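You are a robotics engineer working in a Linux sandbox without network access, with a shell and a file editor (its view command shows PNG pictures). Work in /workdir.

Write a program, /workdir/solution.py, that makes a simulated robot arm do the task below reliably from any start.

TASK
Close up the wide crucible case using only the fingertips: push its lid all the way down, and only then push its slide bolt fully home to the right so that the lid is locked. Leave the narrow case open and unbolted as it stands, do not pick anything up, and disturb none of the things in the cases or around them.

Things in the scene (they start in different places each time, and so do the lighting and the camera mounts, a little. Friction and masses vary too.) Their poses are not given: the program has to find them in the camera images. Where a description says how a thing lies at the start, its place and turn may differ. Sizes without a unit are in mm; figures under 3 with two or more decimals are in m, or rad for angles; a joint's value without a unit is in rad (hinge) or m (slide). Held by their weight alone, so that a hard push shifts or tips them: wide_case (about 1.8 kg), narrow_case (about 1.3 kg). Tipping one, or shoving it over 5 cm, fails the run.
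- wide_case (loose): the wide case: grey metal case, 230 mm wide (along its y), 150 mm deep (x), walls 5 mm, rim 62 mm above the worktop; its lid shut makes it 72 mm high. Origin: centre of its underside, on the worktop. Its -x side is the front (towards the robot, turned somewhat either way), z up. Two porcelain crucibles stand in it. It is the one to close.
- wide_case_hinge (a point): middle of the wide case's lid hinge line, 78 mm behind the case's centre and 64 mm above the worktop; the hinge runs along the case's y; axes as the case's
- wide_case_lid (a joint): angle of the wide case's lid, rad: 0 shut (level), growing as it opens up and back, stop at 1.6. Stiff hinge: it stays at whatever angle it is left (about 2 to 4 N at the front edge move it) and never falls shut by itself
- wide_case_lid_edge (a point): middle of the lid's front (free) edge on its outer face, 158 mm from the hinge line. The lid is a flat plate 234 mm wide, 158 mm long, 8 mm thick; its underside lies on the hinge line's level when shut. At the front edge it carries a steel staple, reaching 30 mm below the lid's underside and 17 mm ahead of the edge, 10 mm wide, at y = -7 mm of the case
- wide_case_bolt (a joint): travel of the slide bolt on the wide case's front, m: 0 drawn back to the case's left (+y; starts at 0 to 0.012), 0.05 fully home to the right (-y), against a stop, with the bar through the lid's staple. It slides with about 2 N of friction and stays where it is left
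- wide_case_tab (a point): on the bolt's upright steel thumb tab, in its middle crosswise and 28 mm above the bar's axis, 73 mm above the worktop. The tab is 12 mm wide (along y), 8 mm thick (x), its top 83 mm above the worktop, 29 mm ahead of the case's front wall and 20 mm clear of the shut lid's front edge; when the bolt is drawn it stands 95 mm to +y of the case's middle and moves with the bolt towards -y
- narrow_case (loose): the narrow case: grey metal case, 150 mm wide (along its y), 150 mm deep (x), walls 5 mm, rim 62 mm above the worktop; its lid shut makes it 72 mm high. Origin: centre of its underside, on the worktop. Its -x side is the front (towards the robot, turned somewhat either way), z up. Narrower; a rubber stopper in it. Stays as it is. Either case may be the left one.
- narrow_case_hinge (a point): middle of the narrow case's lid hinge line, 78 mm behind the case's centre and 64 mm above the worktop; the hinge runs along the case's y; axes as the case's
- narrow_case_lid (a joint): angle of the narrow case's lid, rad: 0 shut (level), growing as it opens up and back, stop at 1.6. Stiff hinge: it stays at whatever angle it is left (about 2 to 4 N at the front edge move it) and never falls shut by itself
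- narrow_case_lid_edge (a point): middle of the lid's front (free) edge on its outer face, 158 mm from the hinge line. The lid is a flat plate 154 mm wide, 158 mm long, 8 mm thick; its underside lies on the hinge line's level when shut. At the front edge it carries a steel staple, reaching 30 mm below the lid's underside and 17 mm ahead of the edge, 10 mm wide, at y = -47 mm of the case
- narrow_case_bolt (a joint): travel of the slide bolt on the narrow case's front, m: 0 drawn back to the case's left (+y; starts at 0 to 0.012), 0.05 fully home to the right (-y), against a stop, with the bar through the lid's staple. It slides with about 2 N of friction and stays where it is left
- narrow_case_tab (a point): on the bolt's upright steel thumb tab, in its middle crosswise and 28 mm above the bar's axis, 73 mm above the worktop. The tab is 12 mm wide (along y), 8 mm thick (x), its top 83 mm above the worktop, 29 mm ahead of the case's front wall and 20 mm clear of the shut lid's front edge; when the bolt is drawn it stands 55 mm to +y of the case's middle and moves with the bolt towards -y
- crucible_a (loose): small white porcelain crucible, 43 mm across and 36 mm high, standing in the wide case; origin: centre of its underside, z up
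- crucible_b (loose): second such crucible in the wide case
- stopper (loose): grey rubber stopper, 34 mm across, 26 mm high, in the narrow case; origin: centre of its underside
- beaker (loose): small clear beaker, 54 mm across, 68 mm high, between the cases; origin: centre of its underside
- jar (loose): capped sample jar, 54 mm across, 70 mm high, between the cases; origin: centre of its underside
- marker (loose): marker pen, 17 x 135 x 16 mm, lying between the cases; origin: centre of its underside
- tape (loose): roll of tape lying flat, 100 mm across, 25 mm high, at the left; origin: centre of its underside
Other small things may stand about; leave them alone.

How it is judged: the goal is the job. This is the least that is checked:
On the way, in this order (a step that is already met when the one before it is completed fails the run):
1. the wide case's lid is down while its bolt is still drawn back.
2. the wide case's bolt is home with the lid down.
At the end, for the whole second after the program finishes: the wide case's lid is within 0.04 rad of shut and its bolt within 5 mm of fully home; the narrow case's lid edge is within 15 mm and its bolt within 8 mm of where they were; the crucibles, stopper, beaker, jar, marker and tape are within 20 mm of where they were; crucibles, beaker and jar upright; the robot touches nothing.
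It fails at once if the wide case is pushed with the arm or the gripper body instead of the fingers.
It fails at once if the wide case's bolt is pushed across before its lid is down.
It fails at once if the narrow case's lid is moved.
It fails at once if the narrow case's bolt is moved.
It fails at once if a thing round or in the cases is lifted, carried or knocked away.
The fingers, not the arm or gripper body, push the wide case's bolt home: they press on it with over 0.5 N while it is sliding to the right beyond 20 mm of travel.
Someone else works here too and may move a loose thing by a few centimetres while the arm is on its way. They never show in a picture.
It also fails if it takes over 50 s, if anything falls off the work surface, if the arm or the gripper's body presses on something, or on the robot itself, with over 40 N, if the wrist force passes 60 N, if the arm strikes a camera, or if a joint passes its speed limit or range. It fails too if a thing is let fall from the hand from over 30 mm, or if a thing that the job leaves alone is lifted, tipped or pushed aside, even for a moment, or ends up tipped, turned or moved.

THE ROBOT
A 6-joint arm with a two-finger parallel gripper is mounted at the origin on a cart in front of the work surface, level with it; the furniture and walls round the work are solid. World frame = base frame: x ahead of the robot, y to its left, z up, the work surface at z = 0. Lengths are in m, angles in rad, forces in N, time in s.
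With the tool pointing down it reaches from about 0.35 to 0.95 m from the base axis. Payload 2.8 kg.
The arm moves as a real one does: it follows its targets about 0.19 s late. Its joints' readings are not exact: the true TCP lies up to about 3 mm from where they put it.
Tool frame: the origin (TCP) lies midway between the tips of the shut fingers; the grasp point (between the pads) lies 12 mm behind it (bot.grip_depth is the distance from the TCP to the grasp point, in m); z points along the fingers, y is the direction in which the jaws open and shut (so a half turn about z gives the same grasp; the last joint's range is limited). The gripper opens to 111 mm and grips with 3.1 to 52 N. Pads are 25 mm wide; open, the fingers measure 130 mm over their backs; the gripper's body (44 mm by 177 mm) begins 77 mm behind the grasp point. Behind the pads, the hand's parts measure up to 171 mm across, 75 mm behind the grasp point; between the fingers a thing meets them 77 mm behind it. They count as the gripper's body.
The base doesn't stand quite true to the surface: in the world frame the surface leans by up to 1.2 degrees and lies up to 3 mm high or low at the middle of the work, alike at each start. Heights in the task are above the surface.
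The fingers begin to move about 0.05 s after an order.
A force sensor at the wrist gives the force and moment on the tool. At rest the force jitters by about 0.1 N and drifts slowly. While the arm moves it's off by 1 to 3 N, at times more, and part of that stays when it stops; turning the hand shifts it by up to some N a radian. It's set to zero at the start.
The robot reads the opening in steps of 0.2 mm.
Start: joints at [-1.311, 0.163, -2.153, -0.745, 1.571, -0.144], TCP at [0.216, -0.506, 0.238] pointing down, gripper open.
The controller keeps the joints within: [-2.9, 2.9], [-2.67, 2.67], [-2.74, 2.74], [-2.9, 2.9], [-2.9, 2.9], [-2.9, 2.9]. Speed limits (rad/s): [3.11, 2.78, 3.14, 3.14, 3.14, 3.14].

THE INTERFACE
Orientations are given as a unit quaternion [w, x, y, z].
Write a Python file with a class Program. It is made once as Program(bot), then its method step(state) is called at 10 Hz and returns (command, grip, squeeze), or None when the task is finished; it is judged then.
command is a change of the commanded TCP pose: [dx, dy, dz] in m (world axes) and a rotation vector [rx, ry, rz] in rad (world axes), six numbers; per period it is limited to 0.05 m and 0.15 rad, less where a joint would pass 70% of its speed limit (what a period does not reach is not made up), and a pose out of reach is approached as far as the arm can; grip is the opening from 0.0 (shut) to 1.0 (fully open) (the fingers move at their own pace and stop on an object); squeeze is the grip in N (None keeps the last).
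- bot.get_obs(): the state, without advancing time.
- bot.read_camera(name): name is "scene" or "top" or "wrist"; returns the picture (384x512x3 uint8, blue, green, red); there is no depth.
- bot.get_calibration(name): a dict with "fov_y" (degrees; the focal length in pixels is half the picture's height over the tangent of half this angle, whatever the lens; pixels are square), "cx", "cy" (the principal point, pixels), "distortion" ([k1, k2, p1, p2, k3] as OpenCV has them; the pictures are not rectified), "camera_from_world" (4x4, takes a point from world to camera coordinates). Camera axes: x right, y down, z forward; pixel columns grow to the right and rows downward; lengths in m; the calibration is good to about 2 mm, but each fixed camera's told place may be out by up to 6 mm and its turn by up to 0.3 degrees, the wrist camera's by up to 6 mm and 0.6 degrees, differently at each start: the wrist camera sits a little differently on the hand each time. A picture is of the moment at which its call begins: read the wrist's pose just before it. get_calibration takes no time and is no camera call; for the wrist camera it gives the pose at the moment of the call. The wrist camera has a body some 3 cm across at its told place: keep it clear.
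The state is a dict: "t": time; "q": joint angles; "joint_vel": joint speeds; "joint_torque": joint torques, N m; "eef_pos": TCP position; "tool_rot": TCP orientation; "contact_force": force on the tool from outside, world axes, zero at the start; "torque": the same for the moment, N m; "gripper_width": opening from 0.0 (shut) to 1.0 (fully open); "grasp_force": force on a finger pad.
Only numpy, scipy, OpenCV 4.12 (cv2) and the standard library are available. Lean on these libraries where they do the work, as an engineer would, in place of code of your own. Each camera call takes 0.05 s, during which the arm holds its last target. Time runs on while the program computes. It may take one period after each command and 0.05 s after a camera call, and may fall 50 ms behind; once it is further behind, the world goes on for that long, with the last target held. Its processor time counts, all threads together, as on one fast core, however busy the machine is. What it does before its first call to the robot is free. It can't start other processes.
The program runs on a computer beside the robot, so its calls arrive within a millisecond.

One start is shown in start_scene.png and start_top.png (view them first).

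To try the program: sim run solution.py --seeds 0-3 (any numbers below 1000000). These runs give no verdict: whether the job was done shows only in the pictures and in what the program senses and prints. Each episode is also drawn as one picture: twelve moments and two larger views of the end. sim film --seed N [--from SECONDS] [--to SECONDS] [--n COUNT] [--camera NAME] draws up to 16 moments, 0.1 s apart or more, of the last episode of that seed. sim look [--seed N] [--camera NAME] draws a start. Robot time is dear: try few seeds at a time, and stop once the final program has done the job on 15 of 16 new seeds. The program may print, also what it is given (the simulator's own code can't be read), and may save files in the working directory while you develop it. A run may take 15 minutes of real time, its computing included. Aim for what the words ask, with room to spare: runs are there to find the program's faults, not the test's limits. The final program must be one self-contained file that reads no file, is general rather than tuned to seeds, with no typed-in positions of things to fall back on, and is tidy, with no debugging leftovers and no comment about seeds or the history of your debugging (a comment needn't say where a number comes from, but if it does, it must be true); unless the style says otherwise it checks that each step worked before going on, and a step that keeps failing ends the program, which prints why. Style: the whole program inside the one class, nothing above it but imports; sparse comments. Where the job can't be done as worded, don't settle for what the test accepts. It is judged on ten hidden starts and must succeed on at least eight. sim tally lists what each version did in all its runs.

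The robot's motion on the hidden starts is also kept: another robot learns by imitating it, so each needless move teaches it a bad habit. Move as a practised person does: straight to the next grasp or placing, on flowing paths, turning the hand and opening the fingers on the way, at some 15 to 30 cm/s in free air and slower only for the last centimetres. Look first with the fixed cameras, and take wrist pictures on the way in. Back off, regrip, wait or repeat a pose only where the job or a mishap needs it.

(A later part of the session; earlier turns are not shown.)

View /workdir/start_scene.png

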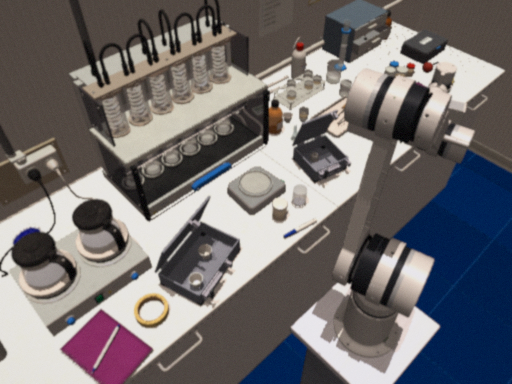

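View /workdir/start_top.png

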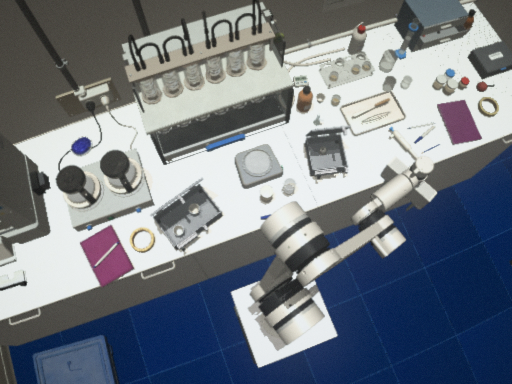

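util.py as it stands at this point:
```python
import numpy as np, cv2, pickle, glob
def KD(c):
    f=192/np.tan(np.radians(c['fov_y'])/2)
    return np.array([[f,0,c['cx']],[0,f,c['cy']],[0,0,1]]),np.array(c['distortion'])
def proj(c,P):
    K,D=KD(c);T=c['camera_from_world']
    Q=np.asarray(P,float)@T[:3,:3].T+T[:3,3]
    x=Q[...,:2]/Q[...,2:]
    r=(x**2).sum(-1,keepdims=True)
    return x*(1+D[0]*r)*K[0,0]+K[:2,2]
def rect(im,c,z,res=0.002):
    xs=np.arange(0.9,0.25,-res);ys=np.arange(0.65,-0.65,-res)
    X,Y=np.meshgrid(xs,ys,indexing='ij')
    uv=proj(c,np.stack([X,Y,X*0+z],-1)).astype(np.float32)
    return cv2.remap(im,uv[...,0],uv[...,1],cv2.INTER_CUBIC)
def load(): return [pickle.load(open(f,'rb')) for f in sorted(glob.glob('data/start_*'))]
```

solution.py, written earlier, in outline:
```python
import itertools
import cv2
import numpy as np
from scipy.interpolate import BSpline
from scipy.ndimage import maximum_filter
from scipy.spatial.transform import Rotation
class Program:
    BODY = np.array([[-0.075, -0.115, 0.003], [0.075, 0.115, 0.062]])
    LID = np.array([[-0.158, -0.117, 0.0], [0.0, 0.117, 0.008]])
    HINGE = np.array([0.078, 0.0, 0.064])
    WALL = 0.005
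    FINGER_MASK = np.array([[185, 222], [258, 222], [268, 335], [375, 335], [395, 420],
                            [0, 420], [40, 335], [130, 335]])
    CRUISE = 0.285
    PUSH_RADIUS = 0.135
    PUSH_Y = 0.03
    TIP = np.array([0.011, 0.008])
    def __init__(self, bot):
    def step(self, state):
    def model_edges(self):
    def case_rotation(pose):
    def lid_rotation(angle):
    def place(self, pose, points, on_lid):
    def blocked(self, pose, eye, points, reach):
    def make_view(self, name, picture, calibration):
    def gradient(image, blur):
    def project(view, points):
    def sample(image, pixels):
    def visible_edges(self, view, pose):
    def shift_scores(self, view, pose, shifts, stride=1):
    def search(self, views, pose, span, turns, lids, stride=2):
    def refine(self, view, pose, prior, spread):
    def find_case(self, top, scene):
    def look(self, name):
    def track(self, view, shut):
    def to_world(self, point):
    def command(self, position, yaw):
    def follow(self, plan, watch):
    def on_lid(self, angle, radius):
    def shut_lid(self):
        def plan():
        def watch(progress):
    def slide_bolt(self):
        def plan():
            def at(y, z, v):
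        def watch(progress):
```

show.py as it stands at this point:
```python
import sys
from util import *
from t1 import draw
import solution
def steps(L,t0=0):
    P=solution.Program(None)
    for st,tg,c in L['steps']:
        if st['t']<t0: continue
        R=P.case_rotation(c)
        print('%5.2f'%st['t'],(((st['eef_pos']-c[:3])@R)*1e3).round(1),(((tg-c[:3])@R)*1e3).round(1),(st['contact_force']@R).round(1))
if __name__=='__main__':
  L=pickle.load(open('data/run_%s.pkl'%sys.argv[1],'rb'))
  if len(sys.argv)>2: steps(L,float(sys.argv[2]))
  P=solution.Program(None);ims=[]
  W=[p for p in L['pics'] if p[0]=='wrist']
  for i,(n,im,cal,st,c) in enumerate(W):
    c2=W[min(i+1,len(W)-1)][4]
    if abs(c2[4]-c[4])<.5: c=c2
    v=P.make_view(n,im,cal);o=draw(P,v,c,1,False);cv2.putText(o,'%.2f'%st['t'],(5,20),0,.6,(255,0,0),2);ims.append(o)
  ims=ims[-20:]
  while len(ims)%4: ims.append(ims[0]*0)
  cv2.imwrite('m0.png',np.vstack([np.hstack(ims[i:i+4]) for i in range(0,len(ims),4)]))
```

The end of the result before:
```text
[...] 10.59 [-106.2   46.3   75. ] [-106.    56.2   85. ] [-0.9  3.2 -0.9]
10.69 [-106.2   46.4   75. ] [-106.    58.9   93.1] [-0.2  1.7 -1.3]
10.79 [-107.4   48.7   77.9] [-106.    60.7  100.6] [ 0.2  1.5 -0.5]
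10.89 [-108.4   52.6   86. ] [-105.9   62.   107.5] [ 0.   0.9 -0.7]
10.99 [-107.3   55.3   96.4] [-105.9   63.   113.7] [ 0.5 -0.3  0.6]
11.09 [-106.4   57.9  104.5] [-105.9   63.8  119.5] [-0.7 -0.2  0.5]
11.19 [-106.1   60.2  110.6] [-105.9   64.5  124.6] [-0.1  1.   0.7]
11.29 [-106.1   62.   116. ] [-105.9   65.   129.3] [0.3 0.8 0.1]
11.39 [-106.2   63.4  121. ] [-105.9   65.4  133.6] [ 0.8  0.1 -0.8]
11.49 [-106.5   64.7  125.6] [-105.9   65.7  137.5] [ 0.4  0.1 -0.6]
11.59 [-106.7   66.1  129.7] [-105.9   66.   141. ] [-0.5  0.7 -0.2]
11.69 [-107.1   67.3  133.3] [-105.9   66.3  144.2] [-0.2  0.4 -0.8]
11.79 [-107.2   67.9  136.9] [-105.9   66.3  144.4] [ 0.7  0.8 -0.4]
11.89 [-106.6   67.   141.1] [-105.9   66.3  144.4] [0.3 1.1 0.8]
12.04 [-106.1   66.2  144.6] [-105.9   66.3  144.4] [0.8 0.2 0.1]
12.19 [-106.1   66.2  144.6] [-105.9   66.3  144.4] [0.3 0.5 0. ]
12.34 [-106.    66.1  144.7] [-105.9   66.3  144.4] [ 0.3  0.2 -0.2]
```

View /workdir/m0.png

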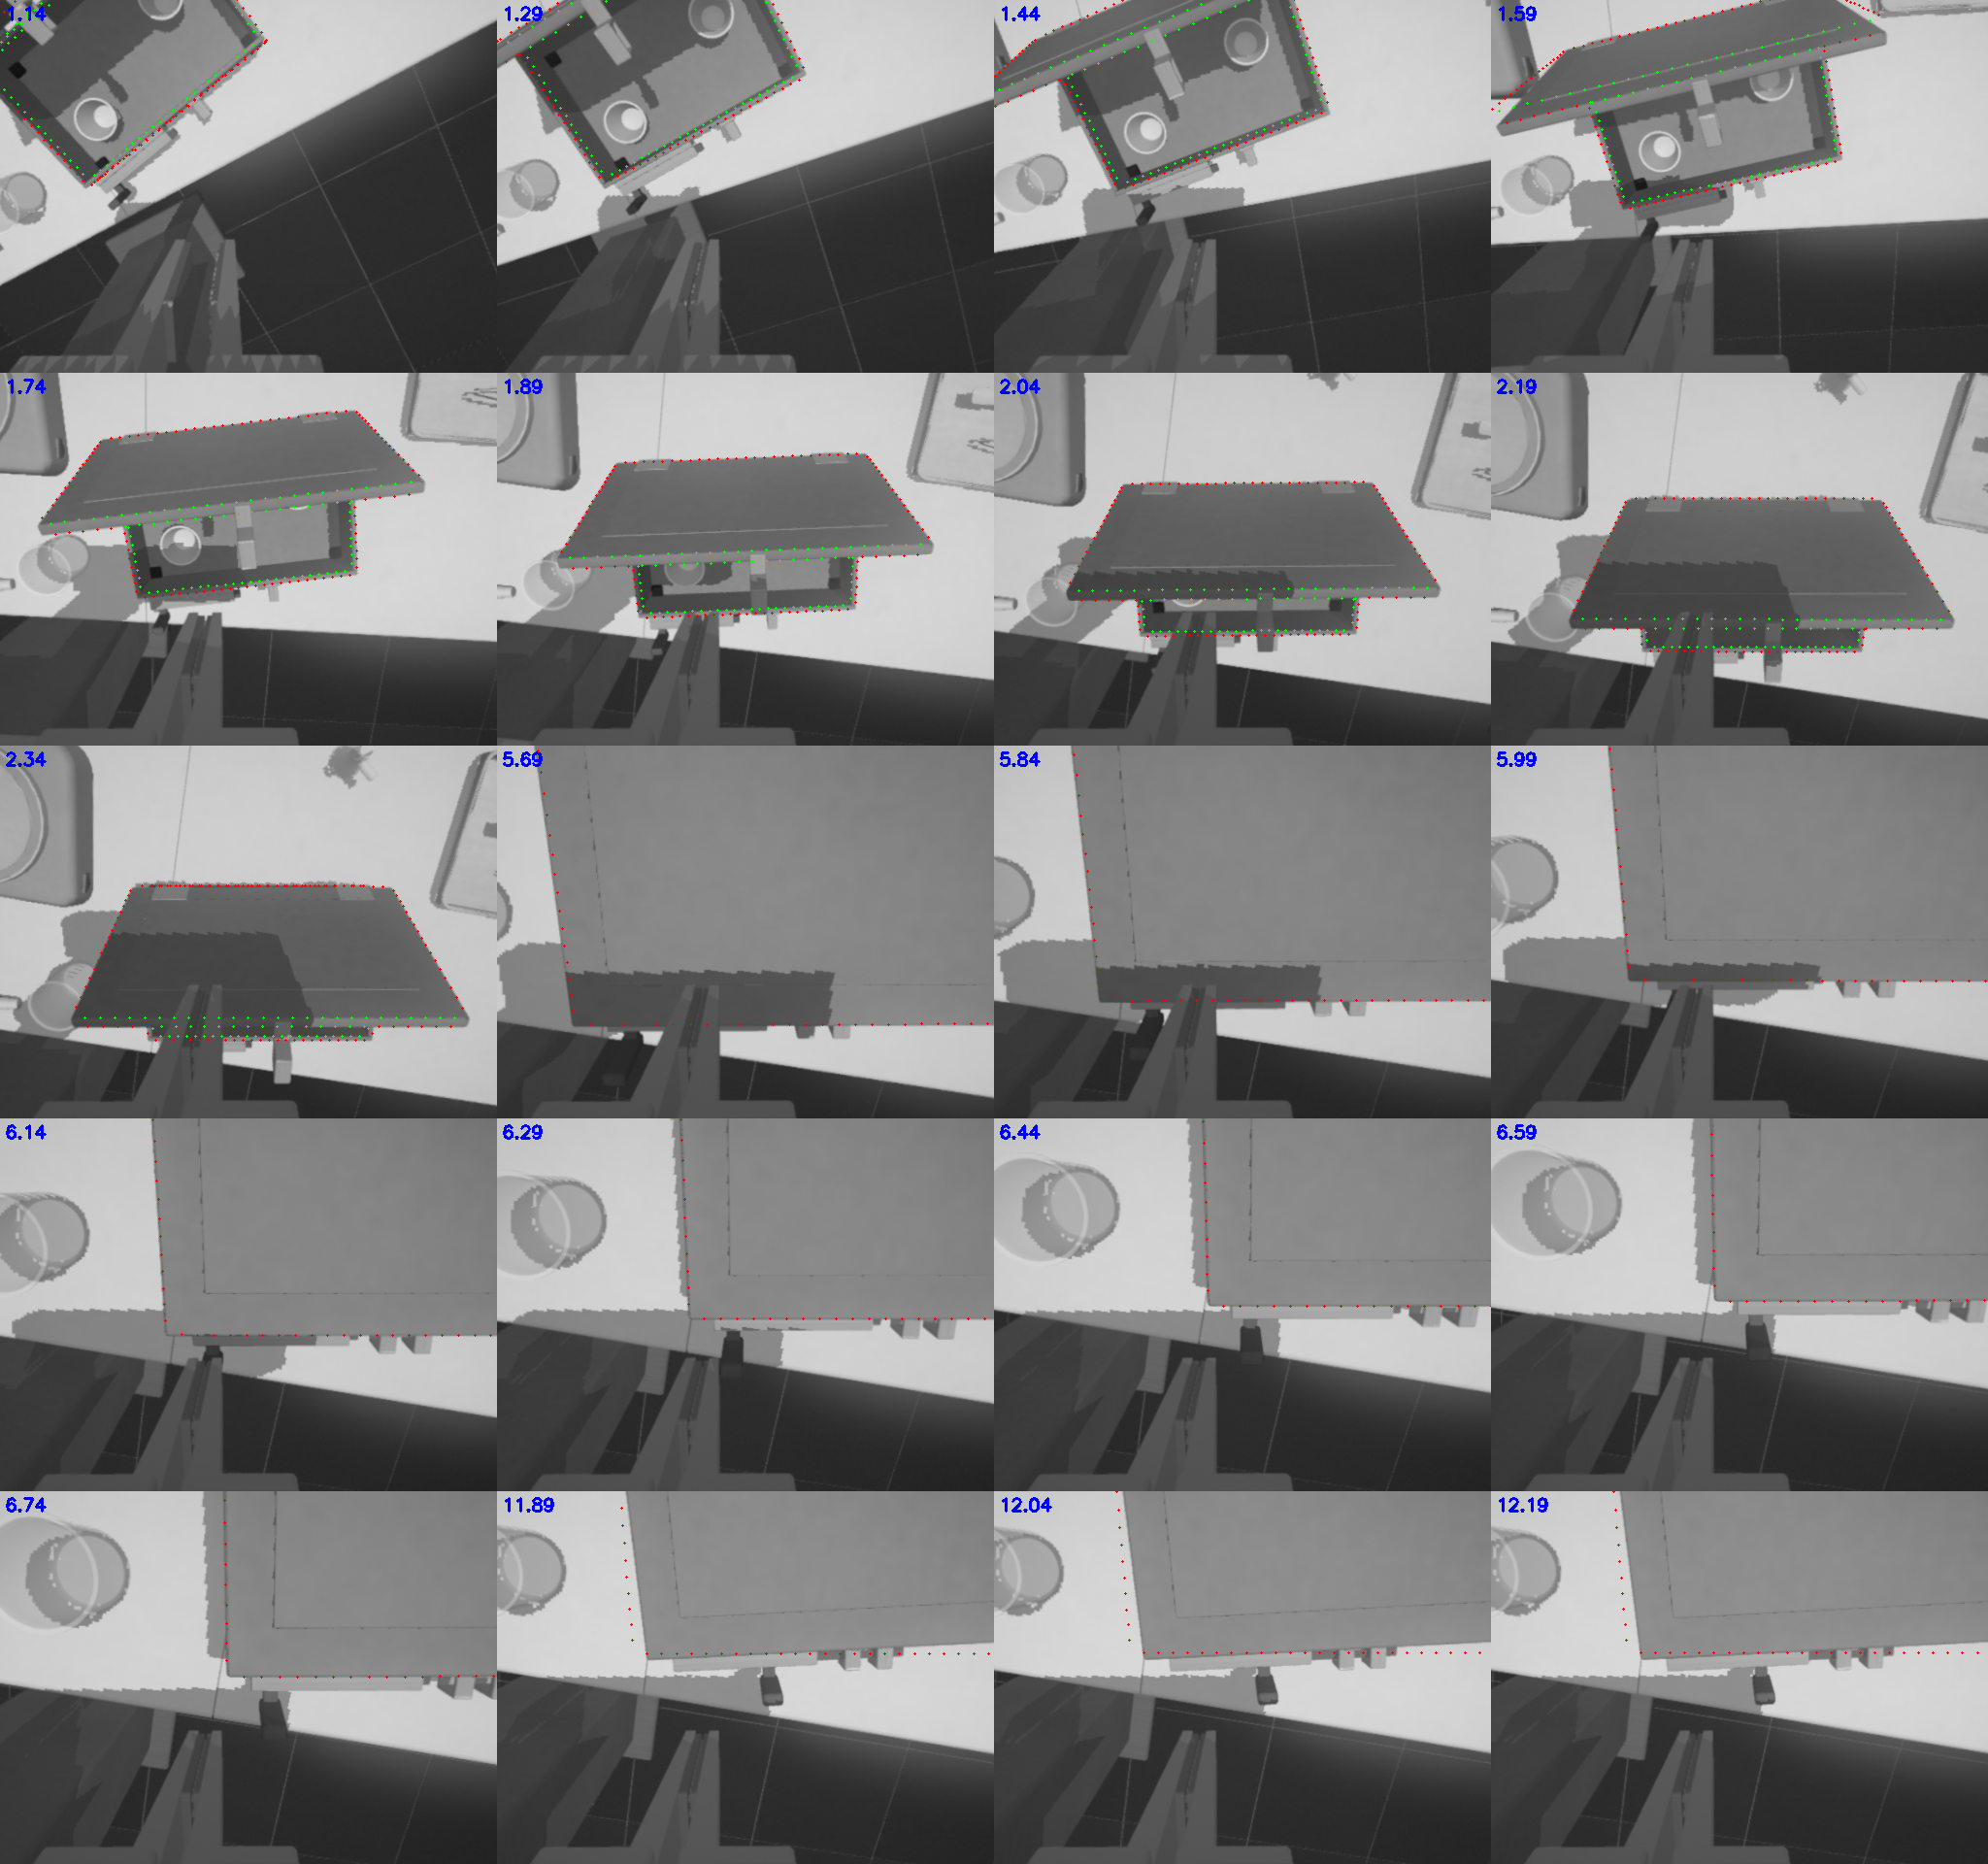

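```bash
cd /workdir; python3 show.py 9155 5.5 | awk 'NR%1==0' | sed -n '5,75p'; python3 -c "
from util import *
import solution
P=solution.Program(None);o=[]
for tag in ('2808','9155'):
  L=pickle.load(open('data/run_%s.pkl'%tag,'rb'))
  W=[p for p in L['pics'] if p[0]=='wrist']
  o.append(np.hstack([cv2.resize(((W[i][1][130:330,170:400]/255)**.7*255).astype(np.uint8),None,fx=2.8,fy=2.8,interpolation=cv2.INTER_CUBIC) for i in (-7,-4,-1)]))
cv2.imwrite('m1.png',np.vstack(o))
"
```

View /workdir/m1.png

View /workdir/m0.png

```text
 5.90 [-33.   30.  121.9] [-42.7  30.   92.8] [ 1.8 -0.7  0.9]
 6.00 [-37.2  29.9 111.3] [-43.8  30.   88.3] [ 0.9 -0.1  0.3]
 6.10 [-39.9  29.8 103. ] [-44.5  30.   85. ] [0.7 0.7 0.5]
 6.20 [-41.8  29.8  95.9] [-44.8  30.   82.6] [1.6 0.9 0.4]
 6.30 [-43.3  29.6  90.2] [-45.   30.   80.5] [ 2.  -0.1  0.4]
 6.40 [-44.1  29.6  86.2] [-45.1  30.   78.6] [ 0.4 -0.1  0.5]
 6.50 [-44.4  29.6  83.5] [-45.2  30.   76.9] [ 0.7 -0.1  0.7]
 6.60 [-44.6  29.7  81.4] [-45.3  30.   75.2] [ 0.3 -0.3  0.6]
 6.70 [-44.9  29.6  79.3] [-45.3  30.   73.6] [1.2 0.7 0.5]
 6.80 [-44.9  29.6  77.5] [-45.5  30.3  79.6] [-4.3 -0.2 11.9]
 6.90 [-44.   29.9  77.3] [-47.3  33.   91.1] [-11.4  -2.1  26.9]
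 7.00 [-44.1  29.9  77.5] [-52.1  40.4 102.7] [-2.8 -4.2  9.6]
 7.10 [-47.3  30.9  79.3] [-58.7  50.5 110.2] [ 0.2  0.  -0.5]
 7.20 [-50.3  35.3  89.9] [-65.7  61.4 114.5] [ 0.7 -0.8 -0.4]
 7.30 [-53.4  43.6 104. ] [-76.1  77.4 117.5] [ 1.  -0.4  1.5]
 7.45 [-61.7  57.6 115.3] [-85.9  92.6 118.6] [ 0.5 -1.   0.5]
 7.60 [-72.4  72.  116.7] [-94.9 106.6 118. ] [ 0.7 -0.7  0.9]
 7.75 [-82.5  87.1 117.9] [-102.7  118.8  114.1] [ 0.1 -0.2 -1.1]
 7.90 [-92.4 101.2 117.5] [-106.   124.   103.8] [-1.5 -1.4  0.4]
 8.05 [-99.9 113.9 117.5] [-106.   124.    93.1] [-0.2  0.7  1. ]
 8.20 [-103.5  121.6  111. ] [-106.   124.    84.2] [ 0.  -0.3  0.7]
 8.35 [-106.   123.    97.1] [-106.   122.2   77.8] [-0.1  0.5 -0.1]
 8.50 [-106.3  123.    86.9] [-106.   118.4   76.6] [ 0.4 -0.9 -0.5]
 8.60 [-106.4  123.    82.4] [-106.   114.4   76.5] [ 0.7 -0.1 -0.7]
 8.70 [-107.7  122.5   78.6] [-106.   110.4   76.5] [ 0.3  0.2 -0.3]
 8.80 [-108.1  119.9   77.2] [-106.   106.3   76.5] [ 0.2 -0.1  0.3]
 8.90 [-107.4  115.1   76.8] [-106.   102.1   76.5] [0.3 0.5 0.2]
 9.00 [-107.   110.    76.1] [-106.    97.8   76.5] [-1.   0.2  0.2]
 9.10 [-106.8  105.2   75.4] [-106.    93.3   76.5] [-1.2  1.7  2.2]
 9.20 [-106.8  100.8   74.8] [-106.    88.7   76.5] [0.6 2.6 1.1]
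 9.30 [-106.8   96.2   74.8] [-106.    84.2   76.4] [ 1.4  2.  -1.5]
 9.40 [-106.9   91.6   75.4] [-106.    80.1   76.4] [-0.3  2.7 -1.5]
 9.50 [-106.5   87.1   76.2] [-106.    76.7   76.4] [-0.6  1.6 -2.4]
 9.60 [-106.3   82.8   76.6] [-106.    73.9   76.4] [-0.4  1.3 -2.2]
 9.70 [-106.1   79.    76.8] [-106.    71.7   76.4] [-0.1  1.6 -1.7]
 9.80 [-106.1   75.8   76.8] [-106.    69.9   76.4] [-0.7  1.7 -2.1]
 9.90 [-106.    73.2   76.9] [-106.    68.4   76.4] [-0.9  1.9 -2.1]
10.00 [-106.   71.   77.] [-106.    67.    76.4] [-1.1  2.2 -1.4]
10.10 [-105.9   69.3   77. ] [-106.    65.7   76.4] [-0.5  2.  -2.4]
10.20 [-105.9   67.8   77. ] [-106.    64.5   76.4] [-0.9  1.7 -2. ]
10.30 [-105.9   66.4   77. ] [-106.    63.3   76.4] [-0.2  1.8 -2.5]
10.40 [-105.9   65.1   77. ] [-106.    62.2   76.4] [-0.9  2.1 -2.3]
10.50 [-105.9   63.9   77. ] [-106.    61.    76.4] [-0.7  2.1 -2. ]
10.60 [-105.9   62.7   77.1] [-106.    59.9   76.4] [-0.7  2.1 -2.1]
10.70 [-105.9   61.6   77. ] [-106.    58.8   76.4] [ 0.1  3.8 -2.4]
10.80 [-106.    60.4   77. ] [-106.    57.8   76.4] [-1.3  2.9 -1.4]
10.90 [-106.    59.3   77. ] [-106.    56.7   76.4] [-1.3  2.8 -1.2]
11.00 [-106.    58.3   77. ] [-106.    55.7   76.4] [-1.3  2.7 -1.8]
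11.10 [-106.    57.2   77. ] [-106.    54.6   76.4] [-1.9  2.9 -1.7]
11.20 [-106.    56.1   77. ] [-106.    53.6   76.4] [-1.3  3.1 -1.4]
11.30 [-106.   55.   77.] [-106.    52.6   76.4] [-1.7  3.  -1.6]
11.40 [-105.9   54.    77. ] [-106.    51.6   76.4] [-1.3  2.5 -1.7]
11.50 [-106.   53.   77.] [-106.    50.6   76.4] [-1.7  2.5 -2.2]
11.60 [-105.9   51.9   77. ] [-106.    49.6   76.4] [-1.6  2.7 -2.4]
11.70 [-106.   51.   77.] [-106.    48.5   76.4] [-1.3  2.8 -2.5]
11.80 [-105.9   49.9   77. ] [-106.    47.5   76.4] [-1.5  2.8 -1.9]
11.90 [-106.    48.9   77. ] [-106.    46.5   76.4] [-1.2  2.6 -1.7]
12.00 [-105.9   47.9   77. ] [-106.    46.    76.4] [-1.   2.5 -1.8]
12.10 [-105.9   46.9   77. ] [-106.    51.3   78.9] [-0.9  2.7 -2.5]
12.20 [-105.9   46.3   77.1] [-106.    56.1   87. ] [-0.5  2.  -1.8]
12.30 [-105.1   46.4   78.8] [-106.    58.8   95.1] [ 0.2  0.1 -0.2]
12.40 [-107.2   47.8   81.3] [-106.    60.6  102.6] [-0.3  0.3 -0.1]
12.50 [-106.9   52.4   88.8] [-106.1   61.8  109.5] [ 0.5 -1.7 -0.5]
12.60 [-105.7   56.7   98.1] [-106.1   62.8  115.7] [-0.7 -0.7 -0.5]
12.70 [-105.5   59.5  105.9] [-106.1   63.6  121.5] [ 0.2 -0.9  1. ]
12.80 [-105.7   61.1  112.2] [-106.1   64.2  126.6] [0.3 0.9 0.2]
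12.90 [-105.9   62.3  117.8] [-106.1   64.6  131.4] [-0.4  0.5 -0.3]
13.00 [-106.    63.1  123.2] [-106.1   65.   135.6] [-0.  -0.2 -0.4]
13.10 [-106.    63.7  128.2] [-106.1   65.4  139.5] [ 0.6  0.4 -0. ]
13.20 [-106.    64.2  132.8] [-106.1   65.6  143. ] [ 0.3 -0.3 -0.4]
13.30 [-106.    64.6  137. ] [-106.1   65.9  146.1] [-0.4  0.9  0.2]
```

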